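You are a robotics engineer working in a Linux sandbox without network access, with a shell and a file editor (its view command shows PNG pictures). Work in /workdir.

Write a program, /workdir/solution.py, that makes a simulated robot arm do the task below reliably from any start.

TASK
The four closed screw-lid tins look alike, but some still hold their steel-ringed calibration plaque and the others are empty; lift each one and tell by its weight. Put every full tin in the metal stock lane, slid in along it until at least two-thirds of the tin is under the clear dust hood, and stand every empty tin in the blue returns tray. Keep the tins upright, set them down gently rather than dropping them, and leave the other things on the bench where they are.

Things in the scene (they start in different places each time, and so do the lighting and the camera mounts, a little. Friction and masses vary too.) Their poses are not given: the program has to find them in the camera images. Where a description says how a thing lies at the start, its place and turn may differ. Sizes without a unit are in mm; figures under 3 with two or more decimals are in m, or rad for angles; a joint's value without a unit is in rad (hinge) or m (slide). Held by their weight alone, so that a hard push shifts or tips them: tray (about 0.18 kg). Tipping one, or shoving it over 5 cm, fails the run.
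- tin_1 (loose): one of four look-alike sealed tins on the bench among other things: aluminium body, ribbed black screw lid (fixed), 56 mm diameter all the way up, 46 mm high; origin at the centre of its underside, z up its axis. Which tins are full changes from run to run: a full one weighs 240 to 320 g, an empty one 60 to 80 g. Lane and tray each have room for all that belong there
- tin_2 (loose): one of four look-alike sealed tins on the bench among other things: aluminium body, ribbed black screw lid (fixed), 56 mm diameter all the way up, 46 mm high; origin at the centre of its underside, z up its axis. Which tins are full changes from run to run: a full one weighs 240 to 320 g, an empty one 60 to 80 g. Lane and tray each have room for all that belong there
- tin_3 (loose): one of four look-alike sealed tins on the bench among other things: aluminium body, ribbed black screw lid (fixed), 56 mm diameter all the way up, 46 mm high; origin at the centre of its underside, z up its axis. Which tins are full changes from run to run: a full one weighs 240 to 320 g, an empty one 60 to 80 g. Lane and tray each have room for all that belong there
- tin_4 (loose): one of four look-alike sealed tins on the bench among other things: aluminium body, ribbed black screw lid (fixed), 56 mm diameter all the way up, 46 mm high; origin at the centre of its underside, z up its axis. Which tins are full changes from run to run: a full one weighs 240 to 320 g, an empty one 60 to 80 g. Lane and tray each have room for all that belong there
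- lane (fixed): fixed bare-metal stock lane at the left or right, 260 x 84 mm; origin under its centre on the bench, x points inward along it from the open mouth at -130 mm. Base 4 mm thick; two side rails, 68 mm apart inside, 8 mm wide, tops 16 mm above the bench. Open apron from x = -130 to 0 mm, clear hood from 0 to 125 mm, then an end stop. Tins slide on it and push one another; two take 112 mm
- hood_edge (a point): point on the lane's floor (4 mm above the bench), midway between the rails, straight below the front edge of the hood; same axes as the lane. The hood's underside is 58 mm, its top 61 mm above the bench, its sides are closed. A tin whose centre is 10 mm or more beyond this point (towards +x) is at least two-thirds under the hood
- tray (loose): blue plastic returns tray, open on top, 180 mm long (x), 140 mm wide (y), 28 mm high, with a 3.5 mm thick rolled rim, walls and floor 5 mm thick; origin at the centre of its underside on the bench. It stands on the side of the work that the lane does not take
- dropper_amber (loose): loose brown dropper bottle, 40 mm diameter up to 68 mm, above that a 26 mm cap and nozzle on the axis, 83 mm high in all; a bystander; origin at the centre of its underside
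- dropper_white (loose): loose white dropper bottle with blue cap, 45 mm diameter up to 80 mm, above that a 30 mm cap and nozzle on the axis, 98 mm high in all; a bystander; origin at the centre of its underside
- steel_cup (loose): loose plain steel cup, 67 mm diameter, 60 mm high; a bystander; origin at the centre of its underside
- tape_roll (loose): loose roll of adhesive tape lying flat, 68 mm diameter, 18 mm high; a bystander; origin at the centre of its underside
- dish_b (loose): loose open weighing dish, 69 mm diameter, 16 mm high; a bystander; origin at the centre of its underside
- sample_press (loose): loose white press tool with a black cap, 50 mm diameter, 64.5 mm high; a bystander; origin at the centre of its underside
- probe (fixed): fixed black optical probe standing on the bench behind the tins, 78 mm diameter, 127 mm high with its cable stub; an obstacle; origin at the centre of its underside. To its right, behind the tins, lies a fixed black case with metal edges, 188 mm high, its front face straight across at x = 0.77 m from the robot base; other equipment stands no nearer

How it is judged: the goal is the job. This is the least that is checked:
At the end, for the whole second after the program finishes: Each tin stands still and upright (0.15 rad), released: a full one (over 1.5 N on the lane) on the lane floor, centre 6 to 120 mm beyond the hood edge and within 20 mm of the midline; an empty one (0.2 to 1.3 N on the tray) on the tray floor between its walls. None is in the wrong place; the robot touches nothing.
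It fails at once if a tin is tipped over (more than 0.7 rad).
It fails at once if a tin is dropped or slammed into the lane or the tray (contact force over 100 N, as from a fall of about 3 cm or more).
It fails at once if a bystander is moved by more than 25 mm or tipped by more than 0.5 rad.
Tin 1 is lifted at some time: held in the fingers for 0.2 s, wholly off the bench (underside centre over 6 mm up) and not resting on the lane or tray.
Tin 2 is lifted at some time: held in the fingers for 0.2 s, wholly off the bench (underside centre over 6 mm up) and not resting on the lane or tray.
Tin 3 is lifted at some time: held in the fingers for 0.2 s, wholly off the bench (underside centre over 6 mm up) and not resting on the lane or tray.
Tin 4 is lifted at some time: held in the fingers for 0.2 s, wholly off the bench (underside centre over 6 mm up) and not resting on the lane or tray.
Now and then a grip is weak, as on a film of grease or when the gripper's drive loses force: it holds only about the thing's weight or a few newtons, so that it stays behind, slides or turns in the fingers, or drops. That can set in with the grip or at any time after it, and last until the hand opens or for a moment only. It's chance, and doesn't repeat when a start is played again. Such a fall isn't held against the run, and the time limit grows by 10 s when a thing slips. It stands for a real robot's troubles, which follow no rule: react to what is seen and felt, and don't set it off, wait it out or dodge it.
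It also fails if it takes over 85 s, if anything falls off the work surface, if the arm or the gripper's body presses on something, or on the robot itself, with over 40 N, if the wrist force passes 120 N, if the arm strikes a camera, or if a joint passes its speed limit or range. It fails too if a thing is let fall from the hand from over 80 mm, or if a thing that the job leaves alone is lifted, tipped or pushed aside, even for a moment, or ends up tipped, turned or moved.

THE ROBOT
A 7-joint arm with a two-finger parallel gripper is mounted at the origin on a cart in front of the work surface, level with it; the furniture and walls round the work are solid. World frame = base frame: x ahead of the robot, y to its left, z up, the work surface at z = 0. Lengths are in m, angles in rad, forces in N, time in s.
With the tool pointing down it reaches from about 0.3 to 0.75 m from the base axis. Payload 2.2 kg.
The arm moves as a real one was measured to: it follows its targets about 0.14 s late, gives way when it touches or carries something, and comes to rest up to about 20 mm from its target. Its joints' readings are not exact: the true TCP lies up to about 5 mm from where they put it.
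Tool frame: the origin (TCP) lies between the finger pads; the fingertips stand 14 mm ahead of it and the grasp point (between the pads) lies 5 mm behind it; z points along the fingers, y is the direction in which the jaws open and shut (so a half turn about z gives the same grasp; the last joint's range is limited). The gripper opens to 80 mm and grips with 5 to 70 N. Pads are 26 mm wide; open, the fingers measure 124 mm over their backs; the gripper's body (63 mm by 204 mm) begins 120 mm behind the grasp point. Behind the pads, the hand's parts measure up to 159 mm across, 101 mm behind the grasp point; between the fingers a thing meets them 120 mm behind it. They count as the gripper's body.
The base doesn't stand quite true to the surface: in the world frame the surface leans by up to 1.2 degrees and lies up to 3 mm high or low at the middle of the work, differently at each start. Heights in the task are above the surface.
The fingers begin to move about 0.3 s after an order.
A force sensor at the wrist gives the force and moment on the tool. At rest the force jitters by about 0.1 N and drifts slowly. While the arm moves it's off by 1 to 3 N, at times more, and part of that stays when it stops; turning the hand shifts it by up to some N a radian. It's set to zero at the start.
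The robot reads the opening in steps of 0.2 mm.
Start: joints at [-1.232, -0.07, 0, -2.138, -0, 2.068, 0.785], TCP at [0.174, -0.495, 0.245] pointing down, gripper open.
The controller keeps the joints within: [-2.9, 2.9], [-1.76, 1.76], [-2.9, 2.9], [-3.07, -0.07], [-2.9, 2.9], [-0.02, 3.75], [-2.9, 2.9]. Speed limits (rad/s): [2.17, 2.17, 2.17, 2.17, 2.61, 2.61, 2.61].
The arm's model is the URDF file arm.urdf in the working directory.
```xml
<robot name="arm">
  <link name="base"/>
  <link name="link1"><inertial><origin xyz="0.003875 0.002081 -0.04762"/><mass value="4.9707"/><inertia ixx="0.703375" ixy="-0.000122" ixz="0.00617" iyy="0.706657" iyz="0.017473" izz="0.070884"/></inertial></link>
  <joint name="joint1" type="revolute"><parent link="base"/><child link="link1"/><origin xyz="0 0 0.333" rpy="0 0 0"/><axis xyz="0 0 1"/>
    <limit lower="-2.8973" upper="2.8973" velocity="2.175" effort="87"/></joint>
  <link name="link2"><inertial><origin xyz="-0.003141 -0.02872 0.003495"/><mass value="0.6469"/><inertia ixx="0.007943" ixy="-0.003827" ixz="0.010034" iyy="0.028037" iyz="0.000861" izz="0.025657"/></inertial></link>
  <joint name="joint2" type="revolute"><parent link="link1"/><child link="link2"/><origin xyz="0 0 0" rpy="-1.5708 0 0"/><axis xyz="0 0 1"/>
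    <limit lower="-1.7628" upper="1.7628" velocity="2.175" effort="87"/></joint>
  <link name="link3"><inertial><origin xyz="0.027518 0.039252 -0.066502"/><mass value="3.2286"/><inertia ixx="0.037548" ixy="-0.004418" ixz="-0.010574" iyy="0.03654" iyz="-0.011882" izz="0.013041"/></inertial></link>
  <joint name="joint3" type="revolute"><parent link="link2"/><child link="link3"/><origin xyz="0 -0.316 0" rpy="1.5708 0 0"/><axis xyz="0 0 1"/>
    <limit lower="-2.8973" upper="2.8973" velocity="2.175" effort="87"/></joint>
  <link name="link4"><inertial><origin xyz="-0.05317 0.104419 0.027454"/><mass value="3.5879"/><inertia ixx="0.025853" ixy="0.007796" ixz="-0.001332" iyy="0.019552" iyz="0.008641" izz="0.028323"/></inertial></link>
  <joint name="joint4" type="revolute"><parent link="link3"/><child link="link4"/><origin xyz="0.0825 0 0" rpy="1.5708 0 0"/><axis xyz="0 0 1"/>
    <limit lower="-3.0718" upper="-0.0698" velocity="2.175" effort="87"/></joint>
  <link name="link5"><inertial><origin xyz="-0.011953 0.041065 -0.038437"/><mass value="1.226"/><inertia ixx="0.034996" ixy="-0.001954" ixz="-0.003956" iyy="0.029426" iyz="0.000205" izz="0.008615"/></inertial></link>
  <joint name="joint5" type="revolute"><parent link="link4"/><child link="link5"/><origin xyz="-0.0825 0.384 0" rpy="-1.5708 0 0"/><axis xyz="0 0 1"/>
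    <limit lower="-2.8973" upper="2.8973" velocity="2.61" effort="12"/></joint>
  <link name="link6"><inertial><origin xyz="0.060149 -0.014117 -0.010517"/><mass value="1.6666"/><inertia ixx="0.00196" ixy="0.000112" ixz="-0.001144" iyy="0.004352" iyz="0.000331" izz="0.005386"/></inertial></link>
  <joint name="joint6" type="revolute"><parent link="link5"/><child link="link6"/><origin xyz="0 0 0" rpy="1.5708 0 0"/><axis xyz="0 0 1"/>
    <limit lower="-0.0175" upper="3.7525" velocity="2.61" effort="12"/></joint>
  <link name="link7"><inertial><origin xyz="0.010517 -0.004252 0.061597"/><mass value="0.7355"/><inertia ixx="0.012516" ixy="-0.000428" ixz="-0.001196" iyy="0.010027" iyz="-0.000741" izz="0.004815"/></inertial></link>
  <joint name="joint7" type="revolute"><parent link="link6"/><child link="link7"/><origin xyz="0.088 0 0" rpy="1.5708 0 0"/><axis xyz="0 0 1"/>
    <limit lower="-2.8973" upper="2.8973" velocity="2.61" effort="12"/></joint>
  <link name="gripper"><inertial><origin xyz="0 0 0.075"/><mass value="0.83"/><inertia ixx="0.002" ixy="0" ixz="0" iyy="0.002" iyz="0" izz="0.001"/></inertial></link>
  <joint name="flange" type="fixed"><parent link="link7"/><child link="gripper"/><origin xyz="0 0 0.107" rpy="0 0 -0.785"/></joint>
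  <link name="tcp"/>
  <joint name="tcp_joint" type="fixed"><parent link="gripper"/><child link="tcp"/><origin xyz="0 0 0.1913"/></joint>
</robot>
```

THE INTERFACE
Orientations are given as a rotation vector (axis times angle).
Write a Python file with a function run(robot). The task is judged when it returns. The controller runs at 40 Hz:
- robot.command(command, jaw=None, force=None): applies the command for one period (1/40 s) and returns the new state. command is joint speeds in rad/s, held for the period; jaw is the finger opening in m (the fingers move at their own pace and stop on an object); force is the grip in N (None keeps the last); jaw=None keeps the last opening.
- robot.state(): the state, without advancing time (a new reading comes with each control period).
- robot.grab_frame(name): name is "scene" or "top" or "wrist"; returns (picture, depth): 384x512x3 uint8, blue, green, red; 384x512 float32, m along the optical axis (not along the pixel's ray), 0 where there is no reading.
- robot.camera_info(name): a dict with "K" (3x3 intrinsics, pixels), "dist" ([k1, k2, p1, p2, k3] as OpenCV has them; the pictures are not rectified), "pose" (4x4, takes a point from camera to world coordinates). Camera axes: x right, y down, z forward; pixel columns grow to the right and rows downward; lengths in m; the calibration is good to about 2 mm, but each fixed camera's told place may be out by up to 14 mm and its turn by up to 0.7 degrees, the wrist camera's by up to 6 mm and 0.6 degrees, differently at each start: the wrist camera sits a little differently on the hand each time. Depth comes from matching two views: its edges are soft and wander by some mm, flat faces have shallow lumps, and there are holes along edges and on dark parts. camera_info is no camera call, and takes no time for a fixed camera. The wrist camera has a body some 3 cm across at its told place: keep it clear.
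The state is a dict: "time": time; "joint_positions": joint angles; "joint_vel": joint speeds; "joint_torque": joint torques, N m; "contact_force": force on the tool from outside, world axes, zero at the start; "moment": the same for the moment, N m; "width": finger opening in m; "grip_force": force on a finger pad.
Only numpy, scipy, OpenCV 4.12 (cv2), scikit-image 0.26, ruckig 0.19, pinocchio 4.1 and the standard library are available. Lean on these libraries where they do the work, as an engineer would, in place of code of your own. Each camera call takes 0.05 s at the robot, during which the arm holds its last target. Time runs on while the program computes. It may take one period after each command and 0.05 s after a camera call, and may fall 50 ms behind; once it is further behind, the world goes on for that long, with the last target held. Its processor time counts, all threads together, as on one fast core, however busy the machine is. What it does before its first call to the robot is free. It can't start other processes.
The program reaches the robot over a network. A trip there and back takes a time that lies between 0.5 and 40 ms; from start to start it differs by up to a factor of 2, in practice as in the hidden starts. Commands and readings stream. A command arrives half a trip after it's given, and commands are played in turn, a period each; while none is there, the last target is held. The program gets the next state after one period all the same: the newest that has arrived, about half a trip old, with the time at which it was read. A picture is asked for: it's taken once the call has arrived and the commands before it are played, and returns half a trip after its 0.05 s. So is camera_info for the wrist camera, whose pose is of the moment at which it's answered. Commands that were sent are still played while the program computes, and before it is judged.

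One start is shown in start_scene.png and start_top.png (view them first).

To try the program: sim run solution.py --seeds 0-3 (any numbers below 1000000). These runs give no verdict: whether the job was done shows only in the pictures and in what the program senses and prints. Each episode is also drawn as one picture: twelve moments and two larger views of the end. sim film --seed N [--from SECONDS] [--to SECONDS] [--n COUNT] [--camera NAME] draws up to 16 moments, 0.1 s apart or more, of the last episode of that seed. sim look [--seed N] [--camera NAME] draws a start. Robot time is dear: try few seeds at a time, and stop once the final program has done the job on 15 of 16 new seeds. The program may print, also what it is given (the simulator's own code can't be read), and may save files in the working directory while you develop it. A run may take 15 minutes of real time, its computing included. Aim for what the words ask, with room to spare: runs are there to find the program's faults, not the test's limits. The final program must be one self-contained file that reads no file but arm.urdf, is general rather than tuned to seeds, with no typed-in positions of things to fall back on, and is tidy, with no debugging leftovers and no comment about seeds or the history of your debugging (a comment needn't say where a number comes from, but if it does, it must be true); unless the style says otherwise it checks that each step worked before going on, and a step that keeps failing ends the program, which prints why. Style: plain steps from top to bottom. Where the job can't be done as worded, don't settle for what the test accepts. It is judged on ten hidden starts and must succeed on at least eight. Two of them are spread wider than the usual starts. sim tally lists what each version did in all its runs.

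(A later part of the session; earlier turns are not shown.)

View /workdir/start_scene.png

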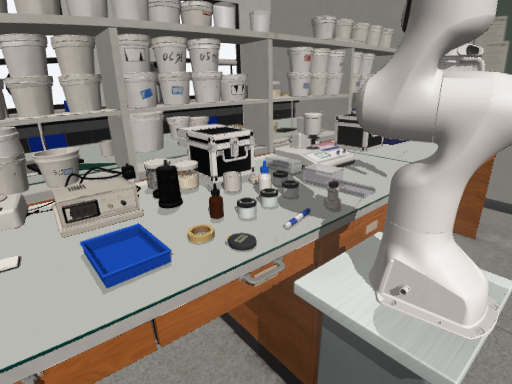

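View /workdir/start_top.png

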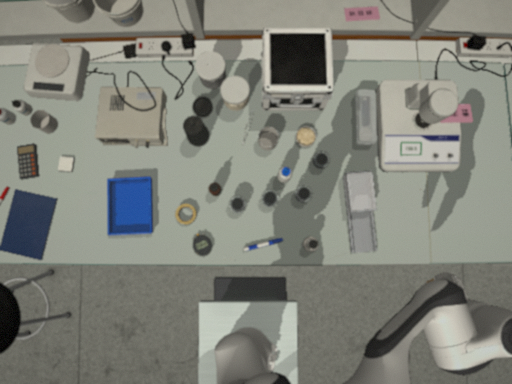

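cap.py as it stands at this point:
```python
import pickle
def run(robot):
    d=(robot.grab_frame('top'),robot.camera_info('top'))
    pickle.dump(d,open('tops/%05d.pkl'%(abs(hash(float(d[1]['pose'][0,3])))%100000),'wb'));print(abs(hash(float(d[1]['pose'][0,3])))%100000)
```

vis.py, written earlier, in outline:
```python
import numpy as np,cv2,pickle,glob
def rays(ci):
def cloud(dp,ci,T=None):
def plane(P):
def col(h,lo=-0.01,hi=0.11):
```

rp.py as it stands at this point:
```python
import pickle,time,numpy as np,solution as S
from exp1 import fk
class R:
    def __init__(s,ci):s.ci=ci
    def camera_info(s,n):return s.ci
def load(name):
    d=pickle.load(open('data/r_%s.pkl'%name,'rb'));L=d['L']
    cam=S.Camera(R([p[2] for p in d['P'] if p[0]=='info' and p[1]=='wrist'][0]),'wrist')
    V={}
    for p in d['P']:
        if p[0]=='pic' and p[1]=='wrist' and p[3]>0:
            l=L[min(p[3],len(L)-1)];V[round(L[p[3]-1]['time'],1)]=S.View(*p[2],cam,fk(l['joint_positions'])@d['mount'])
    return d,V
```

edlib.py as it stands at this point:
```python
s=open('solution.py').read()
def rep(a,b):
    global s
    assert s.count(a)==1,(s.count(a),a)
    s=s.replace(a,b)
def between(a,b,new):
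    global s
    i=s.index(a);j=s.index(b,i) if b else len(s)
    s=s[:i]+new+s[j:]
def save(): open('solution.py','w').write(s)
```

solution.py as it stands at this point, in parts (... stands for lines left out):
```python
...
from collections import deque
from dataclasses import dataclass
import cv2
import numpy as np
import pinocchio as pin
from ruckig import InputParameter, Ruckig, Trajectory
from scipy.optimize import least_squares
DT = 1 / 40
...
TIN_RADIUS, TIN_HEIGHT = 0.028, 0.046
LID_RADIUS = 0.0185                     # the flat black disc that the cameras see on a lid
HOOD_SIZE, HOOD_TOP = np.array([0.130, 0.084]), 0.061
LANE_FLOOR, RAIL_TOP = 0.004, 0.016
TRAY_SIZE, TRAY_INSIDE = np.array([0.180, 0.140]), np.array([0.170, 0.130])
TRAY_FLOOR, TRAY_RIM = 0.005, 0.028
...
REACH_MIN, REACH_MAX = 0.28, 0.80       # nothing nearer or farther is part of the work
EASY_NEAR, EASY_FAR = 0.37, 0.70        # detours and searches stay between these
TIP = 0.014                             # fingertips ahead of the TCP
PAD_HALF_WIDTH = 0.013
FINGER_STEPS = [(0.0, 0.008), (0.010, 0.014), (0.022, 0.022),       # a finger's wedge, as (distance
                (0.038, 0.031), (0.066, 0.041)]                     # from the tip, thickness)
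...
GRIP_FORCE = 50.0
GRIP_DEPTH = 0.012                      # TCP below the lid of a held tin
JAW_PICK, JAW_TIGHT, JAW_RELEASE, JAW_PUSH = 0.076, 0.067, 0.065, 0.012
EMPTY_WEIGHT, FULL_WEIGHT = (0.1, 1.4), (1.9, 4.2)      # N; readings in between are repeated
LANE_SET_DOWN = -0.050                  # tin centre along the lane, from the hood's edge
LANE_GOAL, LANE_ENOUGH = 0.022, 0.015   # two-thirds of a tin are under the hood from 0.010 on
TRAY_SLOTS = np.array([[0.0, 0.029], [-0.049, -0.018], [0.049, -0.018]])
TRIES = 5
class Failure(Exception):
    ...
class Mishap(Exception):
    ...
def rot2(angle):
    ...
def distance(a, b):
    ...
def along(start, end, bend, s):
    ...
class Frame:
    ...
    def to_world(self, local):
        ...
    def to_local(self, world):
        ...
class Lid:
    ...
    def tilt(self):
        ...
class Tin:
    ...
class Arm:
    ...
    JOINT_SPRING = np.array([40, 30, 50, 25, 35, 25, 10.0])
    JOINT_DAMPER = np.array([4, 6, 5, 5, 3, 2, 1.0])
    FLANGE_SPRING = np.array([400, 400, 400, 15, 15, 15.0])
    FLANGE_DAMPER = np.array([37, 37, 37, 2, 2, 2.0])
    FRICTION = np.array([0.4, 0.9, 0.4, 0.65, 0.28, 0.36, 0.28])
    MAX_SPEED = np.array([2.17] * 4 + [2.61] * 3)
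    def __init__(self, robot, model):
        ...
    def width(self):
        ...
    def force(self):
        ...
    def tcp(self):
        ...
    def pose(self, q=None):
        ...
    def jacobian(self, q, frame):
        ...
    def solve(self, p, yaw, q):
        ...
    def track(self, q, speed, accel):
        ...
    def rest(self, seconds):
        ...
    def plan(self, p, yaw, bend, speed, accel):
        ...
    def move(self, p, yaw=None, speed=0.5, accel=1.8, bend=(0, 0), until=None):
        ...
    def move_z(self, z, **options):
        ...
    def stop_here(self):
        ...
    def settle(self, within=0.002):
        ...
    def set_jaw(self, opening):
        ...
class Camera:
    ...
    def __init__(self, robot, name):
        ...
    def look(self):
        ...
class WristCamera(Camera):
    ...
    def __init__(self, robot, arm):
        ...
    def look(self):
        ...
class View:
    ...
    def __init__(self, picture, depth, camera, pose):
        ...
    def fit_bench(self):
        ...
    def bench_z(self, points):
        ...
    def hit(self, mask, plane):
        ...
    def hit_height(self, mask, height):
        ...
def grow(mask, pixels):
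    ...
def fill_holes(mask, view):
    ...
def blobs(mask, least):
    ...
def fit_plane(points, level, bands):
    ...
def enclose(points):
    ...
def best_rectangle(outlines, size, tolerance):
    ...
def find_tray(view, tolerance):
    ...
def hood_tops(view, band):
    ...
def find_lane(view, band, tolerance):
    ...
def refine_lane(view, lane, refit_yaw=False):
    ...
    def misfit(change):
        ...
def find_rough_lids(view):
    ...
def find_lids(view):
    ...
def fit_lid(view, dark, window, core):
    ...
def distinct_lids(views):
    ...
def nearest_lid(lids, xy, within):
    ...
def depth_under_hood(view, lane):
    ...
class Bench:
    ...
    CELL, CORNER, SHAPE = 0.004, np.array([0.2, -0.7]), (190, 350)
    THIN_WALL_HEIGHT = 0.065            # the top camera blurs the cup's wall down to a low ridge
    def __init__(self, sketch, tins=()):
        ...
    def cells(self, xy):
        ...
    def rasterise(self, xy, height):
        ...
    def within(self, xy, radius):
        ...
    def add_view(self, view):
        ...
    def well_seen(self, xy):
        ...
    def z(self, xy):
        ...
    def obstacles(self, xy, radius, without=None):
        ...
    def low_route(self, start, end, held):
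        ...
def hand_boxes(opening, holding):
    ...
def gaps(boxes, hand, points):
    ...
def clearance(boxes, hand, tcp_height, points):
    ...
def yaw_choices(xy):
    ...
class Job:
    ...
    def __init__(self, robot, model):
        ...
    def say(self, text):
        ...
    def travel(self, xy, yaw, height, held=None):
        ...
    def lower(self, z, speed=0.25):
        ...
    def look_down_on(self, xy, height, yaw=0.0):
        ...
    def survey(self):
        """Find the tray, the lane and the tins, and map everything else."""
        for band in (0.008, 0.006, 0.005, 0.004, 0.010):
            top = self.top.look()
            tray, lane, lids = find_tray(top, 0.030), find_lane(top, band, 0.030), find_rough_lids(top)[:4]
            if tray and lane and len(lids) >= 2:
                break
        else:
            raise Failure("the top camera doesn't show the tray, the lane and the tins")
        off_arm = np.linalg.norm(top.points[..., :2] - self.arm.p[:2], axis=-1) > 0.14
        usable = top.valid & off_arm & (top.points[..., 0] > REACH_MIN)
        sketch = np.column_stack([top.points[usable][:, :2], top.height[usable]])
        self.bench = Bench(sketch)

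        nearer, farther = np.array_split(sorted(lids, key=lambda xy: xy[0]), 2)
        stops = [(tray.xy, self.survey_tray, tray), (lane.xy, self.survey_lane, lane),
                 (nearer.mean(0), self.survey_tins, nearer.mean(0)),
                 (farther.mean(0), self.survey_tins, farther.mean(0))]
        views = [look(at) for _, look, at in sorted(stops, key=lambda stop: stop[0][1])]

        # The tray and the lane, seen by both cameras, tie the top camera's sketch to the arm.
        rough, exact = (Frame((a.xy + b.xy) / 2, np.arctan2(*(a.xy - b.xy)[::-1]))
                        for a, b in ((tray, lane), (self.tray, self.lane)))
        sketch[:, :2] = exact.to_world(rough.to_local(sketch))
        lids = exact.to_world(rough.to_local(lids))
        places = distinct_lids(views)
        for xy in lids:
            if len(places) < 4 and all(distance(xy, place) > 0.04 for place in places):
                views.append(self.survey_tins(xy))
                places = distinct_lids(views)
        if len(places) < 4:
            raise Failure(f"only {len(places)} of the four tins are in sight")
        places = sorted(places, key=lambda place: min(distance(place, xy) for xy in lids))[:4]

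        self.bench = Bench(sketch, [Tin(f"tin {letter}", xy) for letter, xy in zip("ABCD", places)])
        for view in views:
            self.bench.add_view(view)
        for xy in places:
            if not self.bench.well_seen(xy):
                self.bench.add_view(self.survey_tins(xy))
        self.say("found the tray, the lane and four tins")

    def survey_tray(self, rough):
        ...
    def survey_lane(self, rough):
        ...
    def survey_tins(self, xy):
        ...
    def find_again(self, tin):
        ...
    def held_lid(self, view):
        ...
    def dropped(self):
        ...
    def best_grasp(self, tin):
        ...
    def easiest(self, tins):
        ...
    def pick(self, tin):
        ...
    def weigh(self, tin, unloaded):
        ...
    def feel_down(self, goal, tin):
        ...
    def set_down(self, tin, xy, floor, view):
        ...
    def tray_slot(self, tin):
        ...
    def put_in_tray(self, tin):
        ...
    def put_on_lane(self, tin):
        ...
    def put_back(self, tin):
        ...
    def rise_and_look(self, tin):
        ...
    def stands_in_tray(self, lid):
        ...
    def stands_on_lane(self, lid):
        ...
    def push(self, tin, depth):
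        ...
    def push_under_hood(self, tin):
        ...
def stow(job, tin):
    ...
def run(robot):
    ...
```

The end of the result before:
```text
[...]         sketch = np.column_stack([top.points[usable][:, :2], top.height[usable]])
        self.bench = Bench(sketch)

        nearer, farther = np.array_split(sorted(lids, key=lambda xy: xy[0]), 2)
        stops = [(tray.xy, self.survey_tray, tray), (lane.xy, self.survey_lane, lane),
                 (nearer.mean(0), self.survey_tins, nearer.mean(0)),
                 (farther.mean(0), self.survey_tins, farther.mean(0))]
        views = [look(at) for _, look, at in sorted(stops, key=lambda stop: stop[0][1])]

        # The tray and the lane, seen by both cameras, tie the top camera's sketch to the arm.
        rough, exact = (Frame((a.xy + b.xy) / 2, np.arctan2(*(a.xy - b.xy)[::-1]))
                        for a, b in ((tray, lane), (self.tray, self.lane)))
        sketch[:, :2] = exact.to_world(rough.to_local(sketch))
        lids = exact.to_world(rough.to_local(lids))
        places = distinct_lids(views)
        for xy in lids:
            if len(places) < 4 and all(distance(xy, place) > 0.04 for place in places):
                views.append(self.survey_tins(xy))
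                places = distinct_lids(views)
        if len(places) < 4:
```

```bash
cd /workdir; sim run solution.py --seeds 100-107 | tee f1.log | grep -v -e printed -e 'found the' -e drawn
```

```text
seed 100: ran (56.08 s, 1.2 s of it while the program computed)
  peaks (forces smoothed over 0.04 s; joint_speed as a share of its limit): {'wrist_N': 4.9, 'joint_speed': 0.72}
     10.8 s  tin B weighs 0.88 N: empty
     16.1 s  tin B stands in the tray
     20.4 s  tin D weighs 2.70 N: full
     30.8 s  tin D stands 22 mm beyond the hood's edge, by sight
     35.1 s  tin A weighs 2.95 N: full
     44.6 s  tin A stands 22 mm beyond the hood's edge, by sight
     48.7 s  tin C weighs 0.96 N: empty
     54.8 s  tin C stands in the tray
     54.8 s  all four tins are in their places
seed 101: ran (58.76 s, 1.0 s of it while the program computed)
  peaks (forces smoothed over 0.04 s; joint_speed as a share of its limit): {'wrist_N': 5.5, 'joint_speed': 0.68}
     10.4 s  tin D weighs 2.85 N: full
     20.7 s  tin D stands 20 mm beyond the hood's edge, by sight
     25.9 s  tin B weighs 3.18 N: full
     36.5 s  tin B stands 18 mm beyond the hood's edge, by sight
     41.9 s  tin A weighs 0.61 N: empty
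     46.8 s  tin A stands in the tray
     51.4 s  tin C weighs 0.71 N: empty
     57.5 s  tin C stands in the tray
     57.5 s  all four tins are in their places
seed 102: ran (3.23 s)
  peaks (forces smoothed over 0.04 s; joint_speed as a share of its limit): {'wrist_N': 1.43, 'joint_speed': 0.67}
    stopped: the point [ 0.43  -0.345  0.587] is out of reach
seed 103: ran (53.98 s, 1.06 s of it while the program computed)
  peaks (forces smoothed over 0.04 s; joint_speed as a share of its limit): {'wrist_N': 4.66, 'joint_speed': 0.69}
      9.1 s  tin A weighs 0.84 N: empty
     14.6 s  tin A stands in the tray
     18.9 s  tin D weighs 2.68 N: full
     29.9 s  tin D stands 21 mm beyond the hood's edge, by sight
     34.0 s  tin B weighs 2.66 N: full
     43.0 s  tin B stands 21 mm beyond the hood's edge, by sight
     47.5 s  tin C weighs 0.78 N: empty
     52.7 s  tin C stands in the tray
     52.7 s  all four tins are in their places
seed 104: ran (53.37 s, 0.99 s of it while the program computed)
  peaks (forces smoothed over 0.04 s; joint_speed as a share of its limit): {'wrist_N': 4.66, 'joint_speed': 0.66}
      9.3 s  tin A weighs 2.70 N: full
     19.4 s  tin A stands 22 mm beyond the hood's edge, by sight
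     23.4 s  tin D weighs 0.61 N: empty
     29.2 s  tin D stands in the tray
     33.1 s  tin B weighs 0.63 N: empty
     38.0 s  tin B stands in the tray
     42.3 s  tin C weighs 3.08 N: full
     52.1 s  tin C stands 23 mm beyond the hood's edge, by sight
     52.1 s  all four tins are in their places
seed 105: ran (56.27 s, 1.07 s of it while the program computed)
  peaks (forces smoothed over 0.04 s; joint_speed as a share of its limit): {'wrist_N': 4.63, 'joint_speed': 0.66}
      9.8 s  tin D weighs 2.82 N: full
     19.8 s  tin D stands 21 mm beyond the hood's edge, by sight
     24.4 s  tin A weighs 0.76 N: empty
     30.2 s  tin A stands in the tray
     35.2 s  tin C weighs 0.94 N: empty
     40.7 s  tin C stands in the tray
     46.1 s  tin B weighs 2.71 N: full
     55.0 s  tin B stands 21 mm beyond the hood's edge, by sight
     55.0 s  all four tins are in their places
seed 106: ran (55.83 s, 1.23 s of it while the program computed)
  peaks (forces smoothed over 0.04 s; joint_speed as a share of its limit): {'wrist_N': 4.97, 'joint_speed': 0.65}
     10.6 s  tin B weighs 2.78 N: full
     20.7 s  tin B stands 23 mm beyond the hood's edge, by sight
     24.7 s  tin C weighs 0.96 N: empty
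     30.5 s  tin C stands in the tray
     34.6 s  tin A weighs 3.05 N: full
     44.5 s  tin A stands 21 mm beyond the hood's edge, by sight
     49.0 s  tin D weighs 0.56 N: empty
     54.5 s  tin D stands in the tray
     54.5 s  all four tins are in their places
seed 107: ran (56.76 s, 0.92 s of it while the program computed)
  peaks (forces smoothed over 0.04 s; joint_speed as a share of its limit): {'wrist_N': 5.17, 'joint_speed': 0.68}
     10.3 s  tin B weighs 0.96 N: empty
     15.3 s  tin B stands in the tray
     20.5 s  tin C weighs 2.92 N: full
     30.2 s  tin C stands 22 mm beyond the hood's edge, by sight
     34.9 s  tin A weighs 2.77 N: full
     44.9 s  tin A stands 22 mm beyond the hood's edge, by sight
     49.7 s  tin D weighs 0.89 N: empty
     55.5 s  tin D stands in the tray
     55.5 s  all four tins are in their places
8 run
```

```bash
cd /workdir; sim run cap.py --seeds 102 | tail -3; cat > t9.py <<'E'
import pickle,glob,os,numpy as np,solution as S,cv2
from vis import col
from rp import R
fs=sorted(glob.glob('tops/*'),key=os.path.getmtime)
for f in fs:
    fr,ci=pickle.load(open(f,'rb'));v=S.View(*fr,S.Camera(R(ci),'top'),ci['pose']);P=v.points
    u=v.valid&(np.linalg.norm(P[...,:2]-[.174,-.495],axis=-1)>.14)&(P[...,0]>.28)
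    m=u&(v.height>.13)&(P[...,0]<.58)&(abs(P[...,1])<.7)
    print(f,m.sum(),P[m].min(0).round(2) if m.any() else '',P[m].max(0).round(2) if m.any() else '', ci['pose'][:3,3].round(2))
k=fr[0].copy();k[m]=(0,0,255);cv2.imwrite('m.png',cv2.resize(np.hstack([k,col(v.height*v.valid,0,.8)]),None,fx=1.7,fy=1.7))
E
python3 t9.py
```

View /workdir/m.png

```text
  printed:
    67520
1 run
tops/35712.pkl 0   [ 0.33 -0.04  1.36]
tops/27488.pkl 0   [ 0.34 -0.05  1.37]
tops/54688.pkl 0   [ 0.33 -0.05  1.36]
tops/42880.pkl 0   [ 0.37 -0.02  1.33]
tops/46528.pkl 0   [ 0.36 -0.05  1.37]
tops/48224.pkl 22 [ 0.28 -0.4   0.52] [ 0.28 -0.38  0.56] [ 0.36 -0.01  1.36]
tops/23104.pkl 0   [ 0.34 -0.02  1.36]
tops/88448.pkl 0   [ 0.34 -0.04  1.33]
tops/58752.pkl 0   [ 0.37 -0.04  1.37]
tops/07840.pkl 0   [ 0.32 -0.02  1.33]
tops/02976.pkl 0   [ 0.32 -0.02  1.36]
tops/74112.pkl 0   [ 0.37 -0.04  1.35]
tops/91936.pkl 0   [ 0.32 -0.01  1.34]
tops/29056.pkl 0   [ 0.34 -0.06  1.34]
tops/17728.pkl 0   [ 0.34 -0.03  1.33]
tops/30080.pkl 0   [ 0.33 -0.02  1.37]
tops/03936.pkl 0   [ 0.31 -0.04  1.35]
tops/25824.pkl 9 [ 0.28 -0.4   0.5 ] [ 0.28 -0.38  0.54] [ 0.33 -0.04  1.36]
tops/37184.pkl 0   [ 0.35 -0.    1.37]
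tops/97856.pkl 0   [ 0.38 -0.02  1.38]
tops/79744.pkl 0   [ 0.37 -0.03  1.37]
tops/30240.pkl 0   [ 0.33 -0.01  1.37]
tops/21184.pkl 0   [ 0.34 -0.04  1.34]
tops/27872.pkl 0   [ 0.36 -0.    1.36]
tops/78112.pkl 0   [ 0.33 -0.04  1.35]
tops/75552.pkl 0   [ 0.33 -0.04  1.37]
tops/85728.pkl 0   [ 0.31 -0.02  1.34]
tops/67072.pkl 0   [ 0.36 -0.    1.35]
tops/59840.pkl 0   [ 0.3  -0.01  1.35]
tops/50368.pkl 6 [ 0.28 -0.4   0.52] [ 0.28 -0.39  0.54] [ 0.31 -0.03  1.36]
tops/67520.pkl 36 [ 0.28 -0.4   0.53] [ 0.28 -0.37  0.57] [ 0.37 -0.05  1.36]
```

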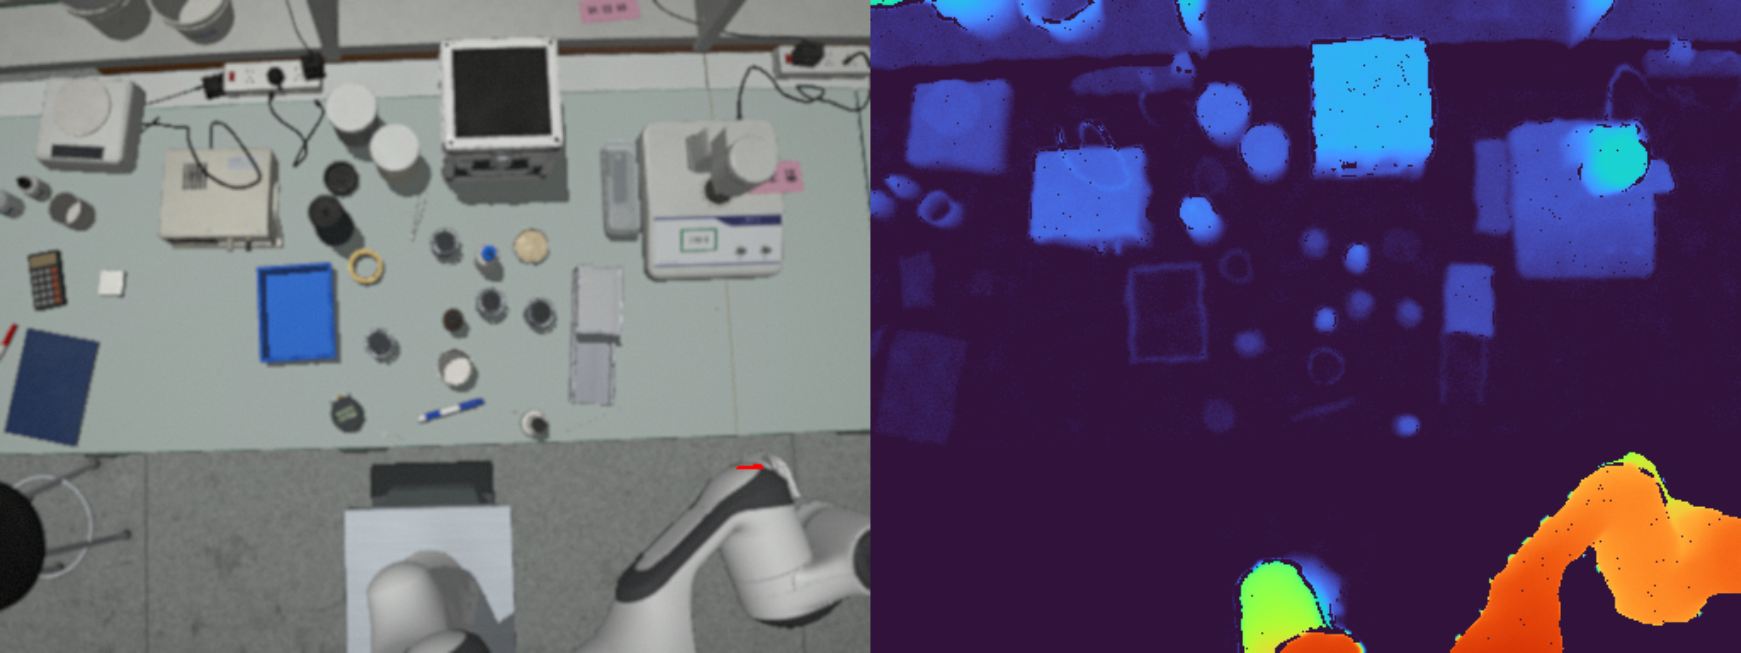

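```bash
cd /workdir; python3 - <<'E'
from edlib import *
rep('''        off_arm = np.linalg.norm(top.points[..., :2] - self.arm.p[:2], axis=-1) > 0.14
        usable = top.valid & off_arm & (top.points[..., 0] > REACH_MIN)
''','''        own_arm = top.valid & (top.height > 0.15) & (np.linalg.norm(top.points[..., :2] - self.arm.p[:2], axis=-1) < 0.3)
        usable = top.valid & ~grow(own_arm, 6) & (top.points[..., 0] > REACH_MIN)
''')
rep('''        own_arm = top.valid & (top.height > 0.15) & (np.linalg.norm(top.points[..., :2] - self.arm.p[:2], axis=-1) < 0.3)
''','''        near_hand = np.linalg.norm(top.points[..., :2] - self.arm.p[:2], axis=-1) < 0.3
        own_arm = top.valid & near_hand & (top.height > 0.15)
''')
save()
E
sed -i 's/u=v.valid&(np.linalg.norm(P\[...,:2\]-\[.174,-.495\],axis=-1)>.14)/u=v.valid\&~S.grow(v.valid\&(v.height>.15)\&(np.linalg.norm(P[...,:2]-[.174,-.495],axis=-1)<.3),6)/' t9.py; python3 t9.py | awk '{s+=$2} END {print "tall pixels left in front of the equipment:", s, "in", NR, "frames"}'
sim run solution.py --seeds 102 | grep -v -e printed -e drawn;  sim run solution.py --seeds 200-207 | tee f2.log | grep -v -e printed -e 'found the' -e drawn
```

```text
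tall pixels left in front of the equipment: 0 in 31 frames
seed 102: ran (57.01 s, 1.54 s of it while the program computed)
  peaks (forces smoothed over 0.04 s; joint_speed as a share of its limit): {'wrist_N': 5.45, 'joint_speed': 0.66}
      5.8 s  found the tray, the lane and four tins
     10.1 s  tin B weighs 0.78 N: empty
     14.9 s  tin B stands in the tray
     19.6 s  tin C weighs 2.93 N: full
     30.6 s  tin C stands 22 mm beyond the hood's edge, by sight
     35.1 s  tin D weighs 0.55 N: empty
     41.0 s  tin D stands in the tray
     46.2 s  tin A weighs 2.84 N: full
     55.7 s  tin A stands 22 mm beyond the hood's edge, by sight
     55.7 s  all four tins are in their places
1 run
seed 200: ran (56.71 s, 0.84 s of it while the program computed)
  peaks (forces smoothed over 0.04 s; joint_speed as a share of its limit): {'wrist_N': 5.66, 'joint_speed': 0.63}
     10.2 s  tin C weighs 2.63 N: full
     20.8 s  tin C stands 19 mm beyond the hood's edge, by sight
     25.8 s  tin A weighs 3.18 N: full
     35.9 s  tin A stands 20 mm beyond the hood's edge, by sight
     40.1 s  tin D weighs 0.72 N: empty
     45.7 s  tin D stands in the tray
     49.9 s  tin B weighs 0.94 N: empty
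     55.4 s  tin B stands in the tray
     55.4 s  all four tins are in their places
seed 201: ran (56.73 s, 1.43 s of it while the program computed)
  peaks (forces smoothed over 0.04 s; joint_speed as a share of its limit): {'wrist_N': 4.87, 'joint_speed': 0.7}
     10.7 s  tin B weighs 0.72 N: empty
     16.1 s  tin B stands in the tray
     20.6 s  tin A weighs 3.01 N: full
     30.4 s  tin A stands 22 mm beyond the hood's edge, by sight
     35.6 s  tin D weighs 2.96 N: full
     44.8 s  tin D stands 21 mm beyond the hood's edge, by sight
     49.1 s  tin C weighs 0.94 N: empty
     55.4 s  tin C stands in the tray
     55.4 s  all four tins are in their places
seed 202: ran (58.58 s, 1.2 s of it while the program computed)
  peaks (forces smoothed over 0.04 s; joint_speed as a share of its limit): {'wrist_N': 6.54, 'joint_speed': 0.7}
      9.7 s  tin B weighs 0.78 N: empty
     14.7 s  tin B stands in the tray
     19.1 s  tin C weighs 0.91 N: empty
     24.6 s  tin C stands in the tray
     30.2 s  tin A weighs 2.76 N: full
     40.6 s  tin A stands 23 mm beyond the hood's edge, by sight
     46.1 s  tin D weighs 2.88 N: full
     57.3 s  tin D stands 22 mm beyond the hood's edge, by sight
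     57.3 s  all four tins are in their places
seed 203: ran (58.64 s, 0.92 s of it while the program computed)
  peaks (forces smoothed over 0.04 s; joint_speed as a share of its limit): {'wrist_N': 5.19, 'joint_speed': 0.48}
     10.8 s  tin A weighs 0.79 N: empty
     15.9 s  tin A stands in the tray
     20.2 s  tin D weighs 2.58 N: full
     31.0 s  tin D stands 23 mm beyond the hood's edge, by sight
     35.3 s  tin C weighs 0.84 N: empty
     41.3 s  tin C stands in the tray
     46.7 s  tin B weighs 2.65 N: full
     57.3 s  tin B stands 22 mm beyond the hood's edge, by sight
     57.3 s  all four tins are in their places
seed 204: ran (53.63 s, 1.23 s of it while the program computed)
  peaks (forces smoothed over 0.04 s; joint_speed as a share of its limit): {'wrist_N': 5.52, 'joint_speed': 0.67}
      9.1 s  tin A weighs 2.93 N: full
     19.2 s  tin A stands 22 mm beyond the hood's edge, by sight
     23.3 s  tin C weighs 0.92 N: empty
     28.7 s  tin C stands in the tray
     33.1 s  tin D weighs 0.80 N: empty
     38.1 s  tin D stands in the tray
     42.6 s  tin B weighs 3.07 N: full
     52.3 s  tin B stands 22 mm beyond the hood's edge, by sight
     52.3 s  all four tins are in their places
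seed 205: ran (61.6 s, 1.38 s of it while the program computed)
  peaks (forces smoothed over 0.04 s; joint_speed as a share of its limit): {'wrist_N': 5.98, 'joint_speed': 0.75}
     10.7 s  tin D weighs 0.92 N: empty
     16.2 s  tin D stands in the tray
     21.0 s  tin C weighs 0.60 N: empty
     26.6 s  tin C stands in the tray
     31.5 s  tin B: the tin slid 20 mm in the fingers
     37.8 s  tin B weighs 2.81 N: full
     46.7 s  tin B stands 22 mm beyond the hood's edge, by sight
     51.0 s  tin A weighs 3.16 N: full
     60.3 s  tin A stands 21 mm beyond the hood's edge, by sight
     60.3 s  all four tins are in their places
seed 206: ran (55.62 s, 1.25 s of it while the program computed)
  peaks (forces smoothed over 0.04 s; joint_speed as a share of its limit): {'wrist_N': 4.72, 'joint_speed': 0.58}
      9.2 s  tin C weighs 2.67 N: full
     19.4 s  tin C stands 22 mm beyond the hood's edge, by sight
     23.5 s  tin B weighs 0.68 N: empty
     28.9 s  tin B stands in the tray
     34.1 s  tin A weighs 3.08 N: full
     43.9 s  tin A stands 21 mm beyond the hood's edge, by sight
     48.3 s  tin D weighs 0.60 N: empty
     54.3 s  tin D stands in the tray
     54.3 s  all four tins are in their places
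seed 207: ran (59.91 s, 1.06 s of it while the program computed)
  peaks (forces smoothed over 0.04 s; joint_speed as a share of its limit): {'wrist_N': 5.37, 'joint_speed': 0.7}
     10.5 s  tin B weighs 2.98 N: full
     21.0 s  tin B stands 21 mm beyond the hood's edge, by sight
     25.3 s  tin A weighs 0.93 N: empty
     31.5 s  tin A stands in the tray
     37.0 s  tin D weighs 1.02 N: empty
     42.9 s  tin D stands in the tray
     48.5 s  tin C weighs 2.89 N: full
     58.6 s  tin C stands 21 mm beyond the hood's edge, by sight
     58.6 s  all four tins are in their places
8 run
```

```bash
cd /workdir; sim run solution.py --seeds 208-215 | tee f3.log | grep -v -e printed -e 'found the' -e drawn; sim tally | tail -4; sim film --seed 200 --camera top --n 2
```

```text
seed 208: ran (56.18 s, 1.12 s of it while the program computed)
  peaks (forces smoothed over 0.04 s; joint_speed as a share of its limit): {'wrist_N': 5.23, 'joint_speed': 0.67}
      9.8 s  tin D weighs 0.70 N: empty
     14.9 s  tin D stands in the tray
     19.2 s  tin A weighs 2.71 N: full
     29.8 s  tin A stands 22 mm beyond the hood's edge, by sight
     34.2 s  tin B weighs 2.86 N: full
     43.9 s  tin B stands 22 mm beyond the hood's edge, by sight
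     49.0 s  tin C weighs 0.87 N: empty
     54.9 s  tin C stands in the tray
     54.9 s  all four tins are in their places
seed 209: ran (60.52 s, 1.0 s of it while the program computed)
  peaks (forces smoothed over 0.04 s; joint_speed as a share of its limit): {'wrist_N': 5.23, 'joint_speed': 0.66}
     10.9 s  tin D weighs 0.71 N: empty
     16.4 s  tin D stands in the tray
     20.6 s  tin A weighs 2.60 N: full
     31.9 s  tin A stands 23 mm beyond the hood's edge, by sight
     36.9 s  tin B weighs 2.83 N: full
     48.1 s  tin B stands 22 mm beyond the hood's edge, by sight
     54.0 s  tin C weighs 0.80 N: empty
     59.2 s  tin C stands in the tray
     59.2 s  all four tins are in their places
seed 210: ran (59.54 s, 1.42 s of it while the program computed)
  peaks (forces smoothed over 0.04 s; joint_speed as a share of its limit): {'wrist_N': 4.89, 'joint_speed': 0.69}
      9.8 s  tin A weighs 2.72 N: full
     19.3 s  tin A stands 23 mm beyond the hood's edge, by sight
     23.6 s  tin B weighs 2.75 N: full
     33.5 s  tin B stands 23 mm beyond the hood's edge, by sight
     40.7 s  tin C weighs 0.86 N: empty
     45.6 s  tin C stands in the tray
     52.4 s  tin D weighs 0.86 N: empty
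     58.2 s  tin D stands in the tray
     58.2 s  all four tins are in their places
seed 211: ran (55.02 s, 0.78 s of it while the program computed)
  peaks (forces smoothed over 0.04 s; joint_speed as a share of its limit): {'wrist_N': 5.59, 'joint_speed': 0.7}
     10.8 s  tin D weighs 0.57 N: empty
     16.3 s  tin D stands in the tray
     20.8 s  tin B weighs 2.90 N: full
     30.3 s  tin B stands 22 mm beyond the hood's edge, by sight
     34.3 s  tin A weighs 0.61 N: empty
     40.0 s  tin A stands in the tray
     44.7 s  tin C weighs 2.98 N: full
     53.7 s  tin C stands 21 mm beyond the hood's edge, by sight
     53.7 s  all four tins are in their places
seed 212: ran (61.73 s, 1.38 s of it while the program computed)
  peaks (forces smoothed over 0.04 s; joint_speed as a share of its limit): {'wrist_N': 4.68, 'joint_speed': 0.72}
      9.2 s  tin A: the tin slid 19 mm in the fingers
     15.4 s  tin A weighs 2.88 N: full
     24.5 s  tin A stands 18 mm beyond the hood's edge, by sight
     29.0 s  tin B weighs 0.88 N: empty
     34.3 s  tin B stands in the tray
     38.9 s  tin C weighs 2.63 N: full
     49.1 s  tin C stands 19 mm beyond the hood's edge, by sight
     54.7 s  tin D weighs 0.84 N: empty
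     60.4 s  tin D stands in the tray
     60.4 s  all four tins are in their places
seed 213: ran (55.66 s, 0.74 s of it while the program computed)
  peaks (forces smoothed over 0.04 s; joint_speed as a share of its limit): {'wrist_N': 4.83, 'joint_speed': 0.68}
     10.4 s  tin A weighs 2.54 N: full
     20.6 s  tin A stands 22 mm beyond the hood's edge, by sight
     25.0 s  tin D weighs 2.78 N: full
     34.5 s  tin D stands 23 mm beyond the hood's edge, by sight
     39.2 s  tin C weighs 0.83 N: empty
     44.4 s  tin C stands in the tray
     49.1 s  tin B weighs 0.91 N: empty
     54.4 s  tin B stands in the tray
     54.4 s  all four tins are in their places
seed 214: ran (57.02 s, 1.05 s of it while the program computed)
  peaks (forces smoothed over 0.04 s; joint_speed as a share of its limit): {'wrist_N': 5.42, 'joint_speed': 0.67}
     10.6 s  tin A weighs 0.65 N: empty
     15.6 s  tin A stands in the tray
     21.5 s  tin B weighs 2.59 N: full
     31.2 s  tin B stands 20 mm beyond the hood's edge, by sight
     35.3 s  tin D weighs 1.00 N: empty
     41.5 s  tin D stands in the tray
     46.4 s  tin C weighs 3.19 N: full
     55.7 s  tin C stands 20 mm beyond the hood's edge, by sight
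     55.7 s  all four tins are in their places
seed 215: ran (58.65 s, 1.23 s of it while the program computed)
  peaks (forces smoothed over 0.04 s; joint_speed as a share of its limit): {'wrist_N': 4.83, 'joint_speed': 0.69}
      9.9 s  tin B weighs 2.98 N: full
     19.7 s  tin B stands 21 mm beyond the hood's edge, by sight
     25.1 s  tin A weighs 0.74 N: empty
     30.4 s  tin A stands in the tray
     36.4 s  tin C weighs 0.76 N: empty
     41.4 s  tin C stands in the tray
     46.8 s  tin D weighs 2.95 N: full
     57.4 s  tin D stands 21 mm beyond the hood's edge, by sight
     57.4 s  all four tins are in their places
8 run
version 7, dev.py: 1 runs, on seeds 9; peak wrist force 5 N, highest fall 2 mm, largest shift of a thing to be left alone 547 mm
version 8, dev.py: 2 runs, on seeds 10-11; peak wrist force 15 N, highest fall 42 mm, largest shift of a thing to be left alone 540 mm
version 9, solution.py: 8 runs, on seeds 100-107; peak wrist force 6 N, highest fall 2 mm, largest shift of a thing to be left alone 576 mm
version 10, solution.py as it stands: 17 runs, on seeds 102,200-215; peak wrist force 6 N, highest fall 4 mm, largest shift of a thing to be left alone 639 mm
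picture: /workdir/pics/part_0_200.png
```

```bash
cd /workdir; for s in $(seq 201 215); do sim film --seed $s --camera top --n 2; done > parts.log; cat parts.log | head -3; python3 -c "
import cv2;print(cv2.imread('pics/part_0_200.png').shape)"
```

View /workdir/pics/part_0_200.png

```text
picture: /workdir/pics/part_1_201.png
picture: /workdir/pics/part_2_202.png
picture: /workdir/pics/part_3_203.png
(450, 1200, 3)
```

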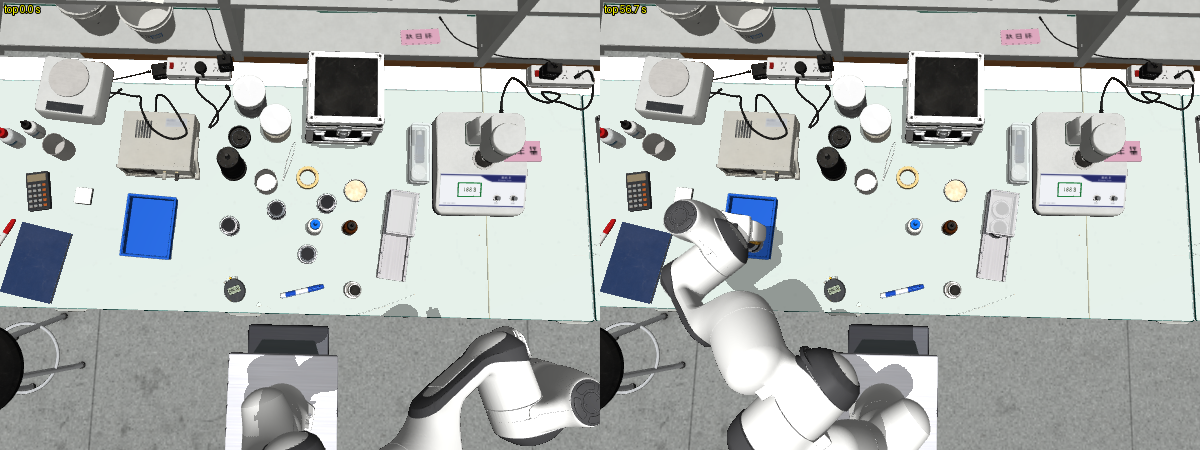

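```bash
cd /workdir; python3 - <<'E'
import cv2,glob,numpy as np,re
T=[]
for s in range(200,216):
    p=cv2.imread(glob.glob('pics/part_*_%d.png'%s)[0]);a,b=p[110:320,100:480],p[110:320,700:1080]
    f=cv2.imread(glob.glob('pics/film_*_%d.png'%s)[0])[675:,:600];f=cv2.resize(f,(280,210),interpolation=cv2.INTER_AREA)
    d=b.copy();m=np.abs(a.astype(int)-b).max(2)>30;d[m]=(0.55*d[m]+0.45*np.array([0,0,255])).astype('uint8')
    cv2.putText(d,str(s),(3,14),0,.5,(0,0,0),2);T.append(np.hstack([d,f]))
for k in (0,1):
    t=T[8*k:8*k+8];cv2.imwrite('sheet%d.png'%k,cv2.resize(np.vstack([np.hstack(t[i:i+2]) for i in range(0,8,2)]),None,fx=1.45,fy=1.45))
E
grep -n -i -E 'seed|dbg|debug' solution.py; python3 -m pyflakes solution.py 2>/dev/null; cat f2.log f3.log | grep -oE 'weighs [0-9.]+ N: \w+' | sort -k2 -n | awk '{a[$4]=a[$4]" "$2} END{for(k in a){n=split(a[k],x," ");print k,n,x[1],x[n]}}'
```

View /workdir/sheet0.png

View /workdir/sheet1.png

```text
455:    seed = points[core[window] & valid]
456:    if len(seed) < 8:
458:    plane = fit_plane(seed, np.percentile(seed[:, 2], 70), (0.005, 0.004, 0.003, 0.002))
full 32 2.54 3.19
empty 32 0.57 1.02
```

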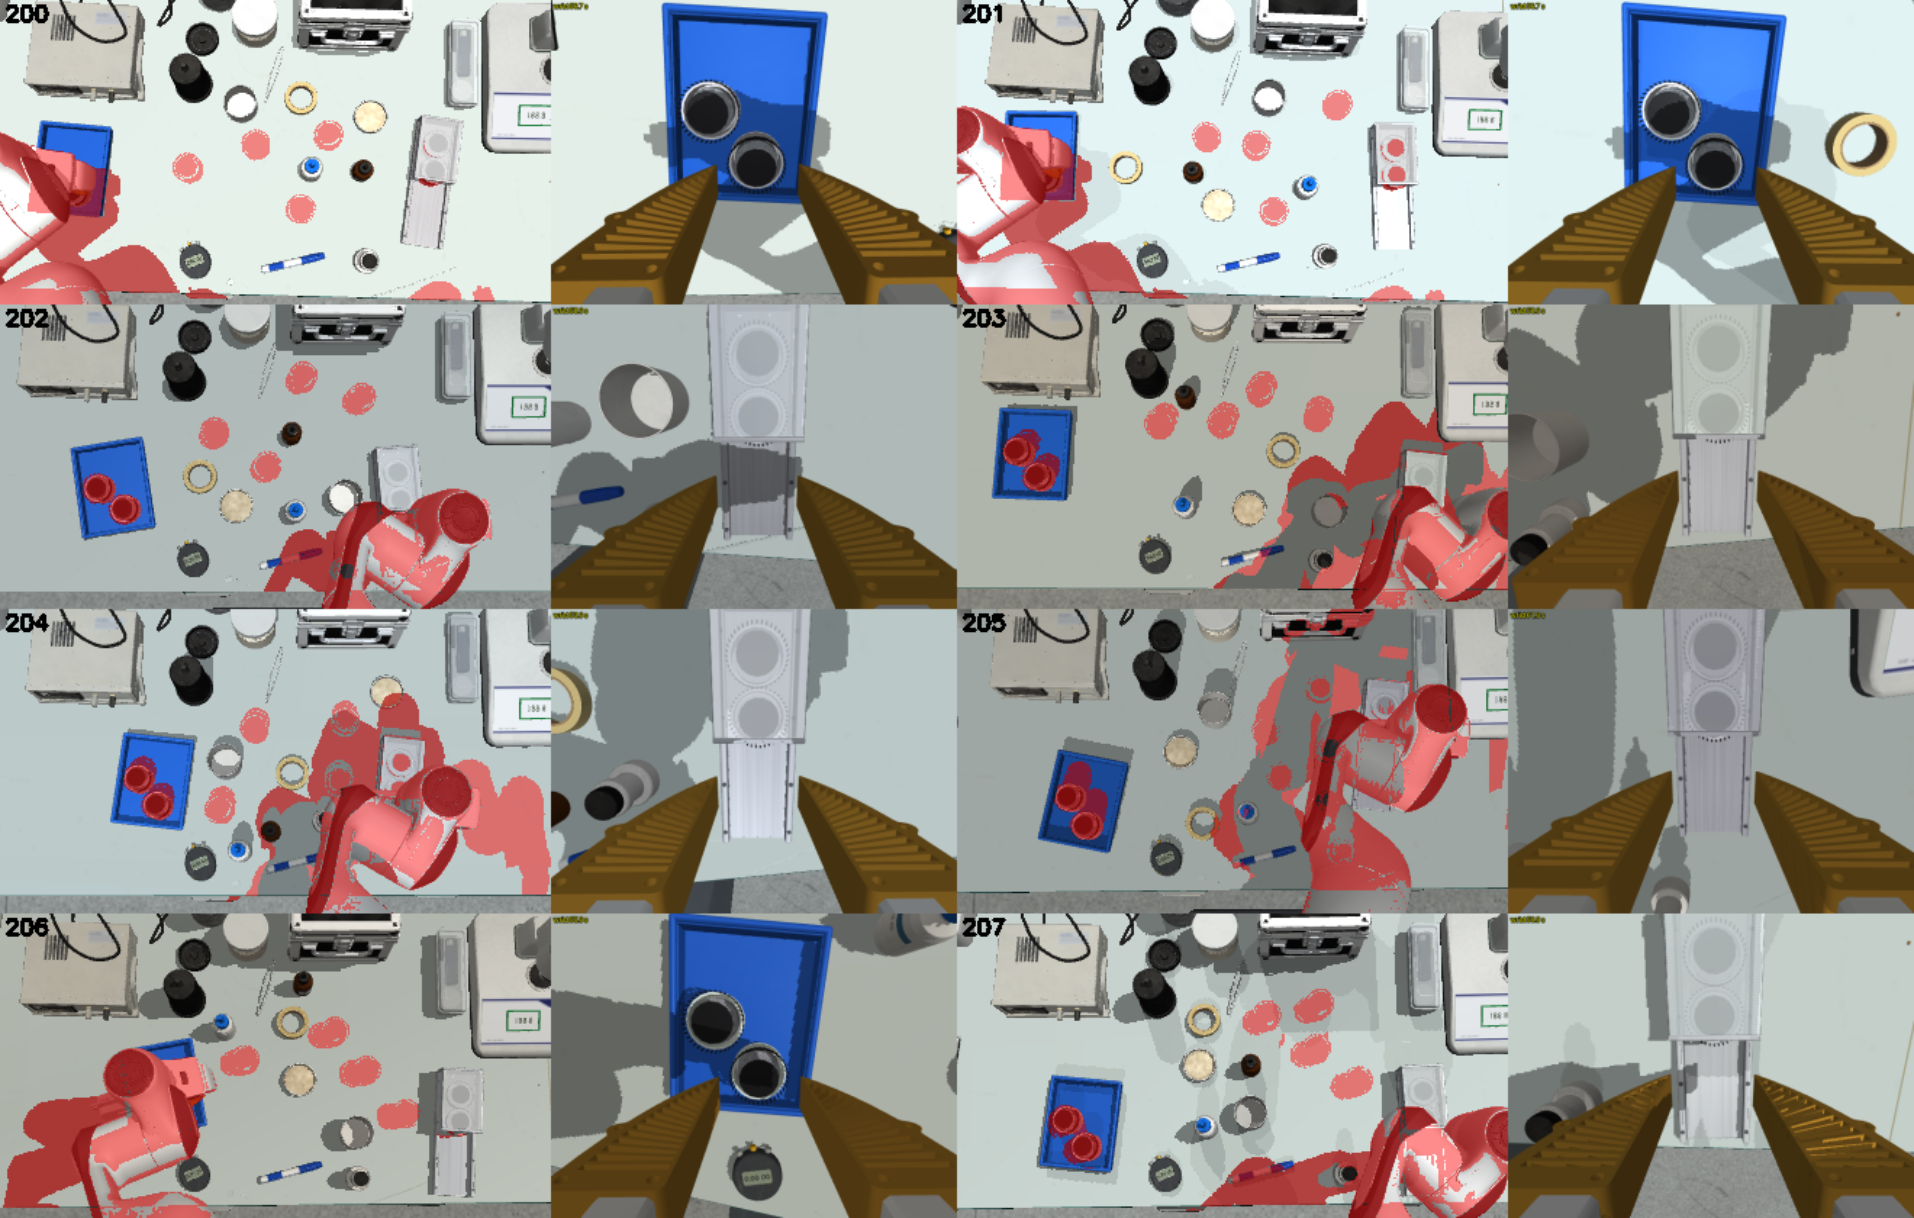

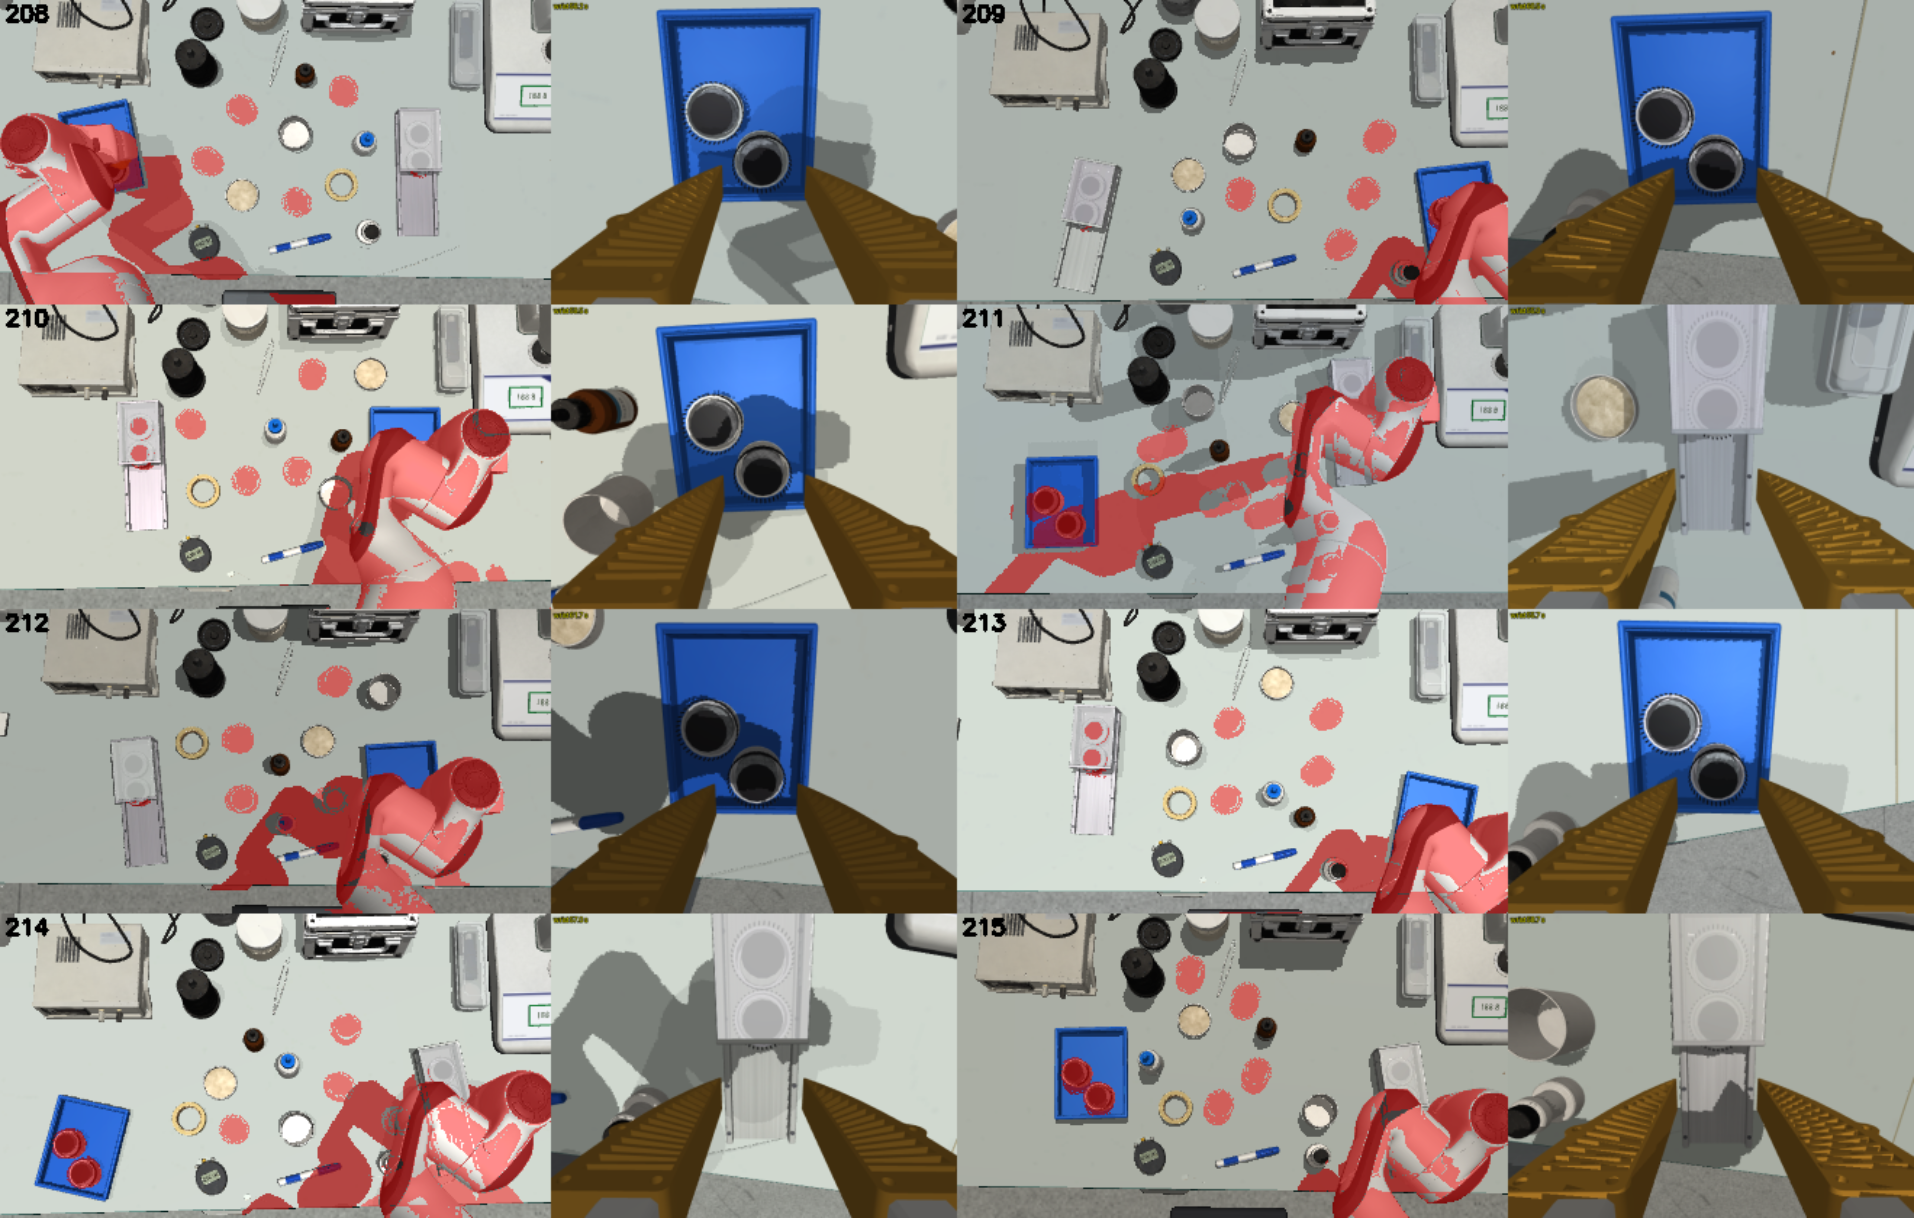

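```bash
cd /workdir; mkdir -p scratch; for f in *; do case $f in solution.py|arm.urdf|start_*.png|pics|scratch) ;; *) mv $f scratch/;; esac; done; ls; sim tally | tail -1
```

```text
arm.urdf
pics
scratch
solution.py
start_scene.png
start_top.png
version 10, solution.py as it stands: 17 runs, on seeds 102,200-215; peak wrist force 6 N, highest fall 4 mm, largest shift of a thing to be left alone 639 mm
```

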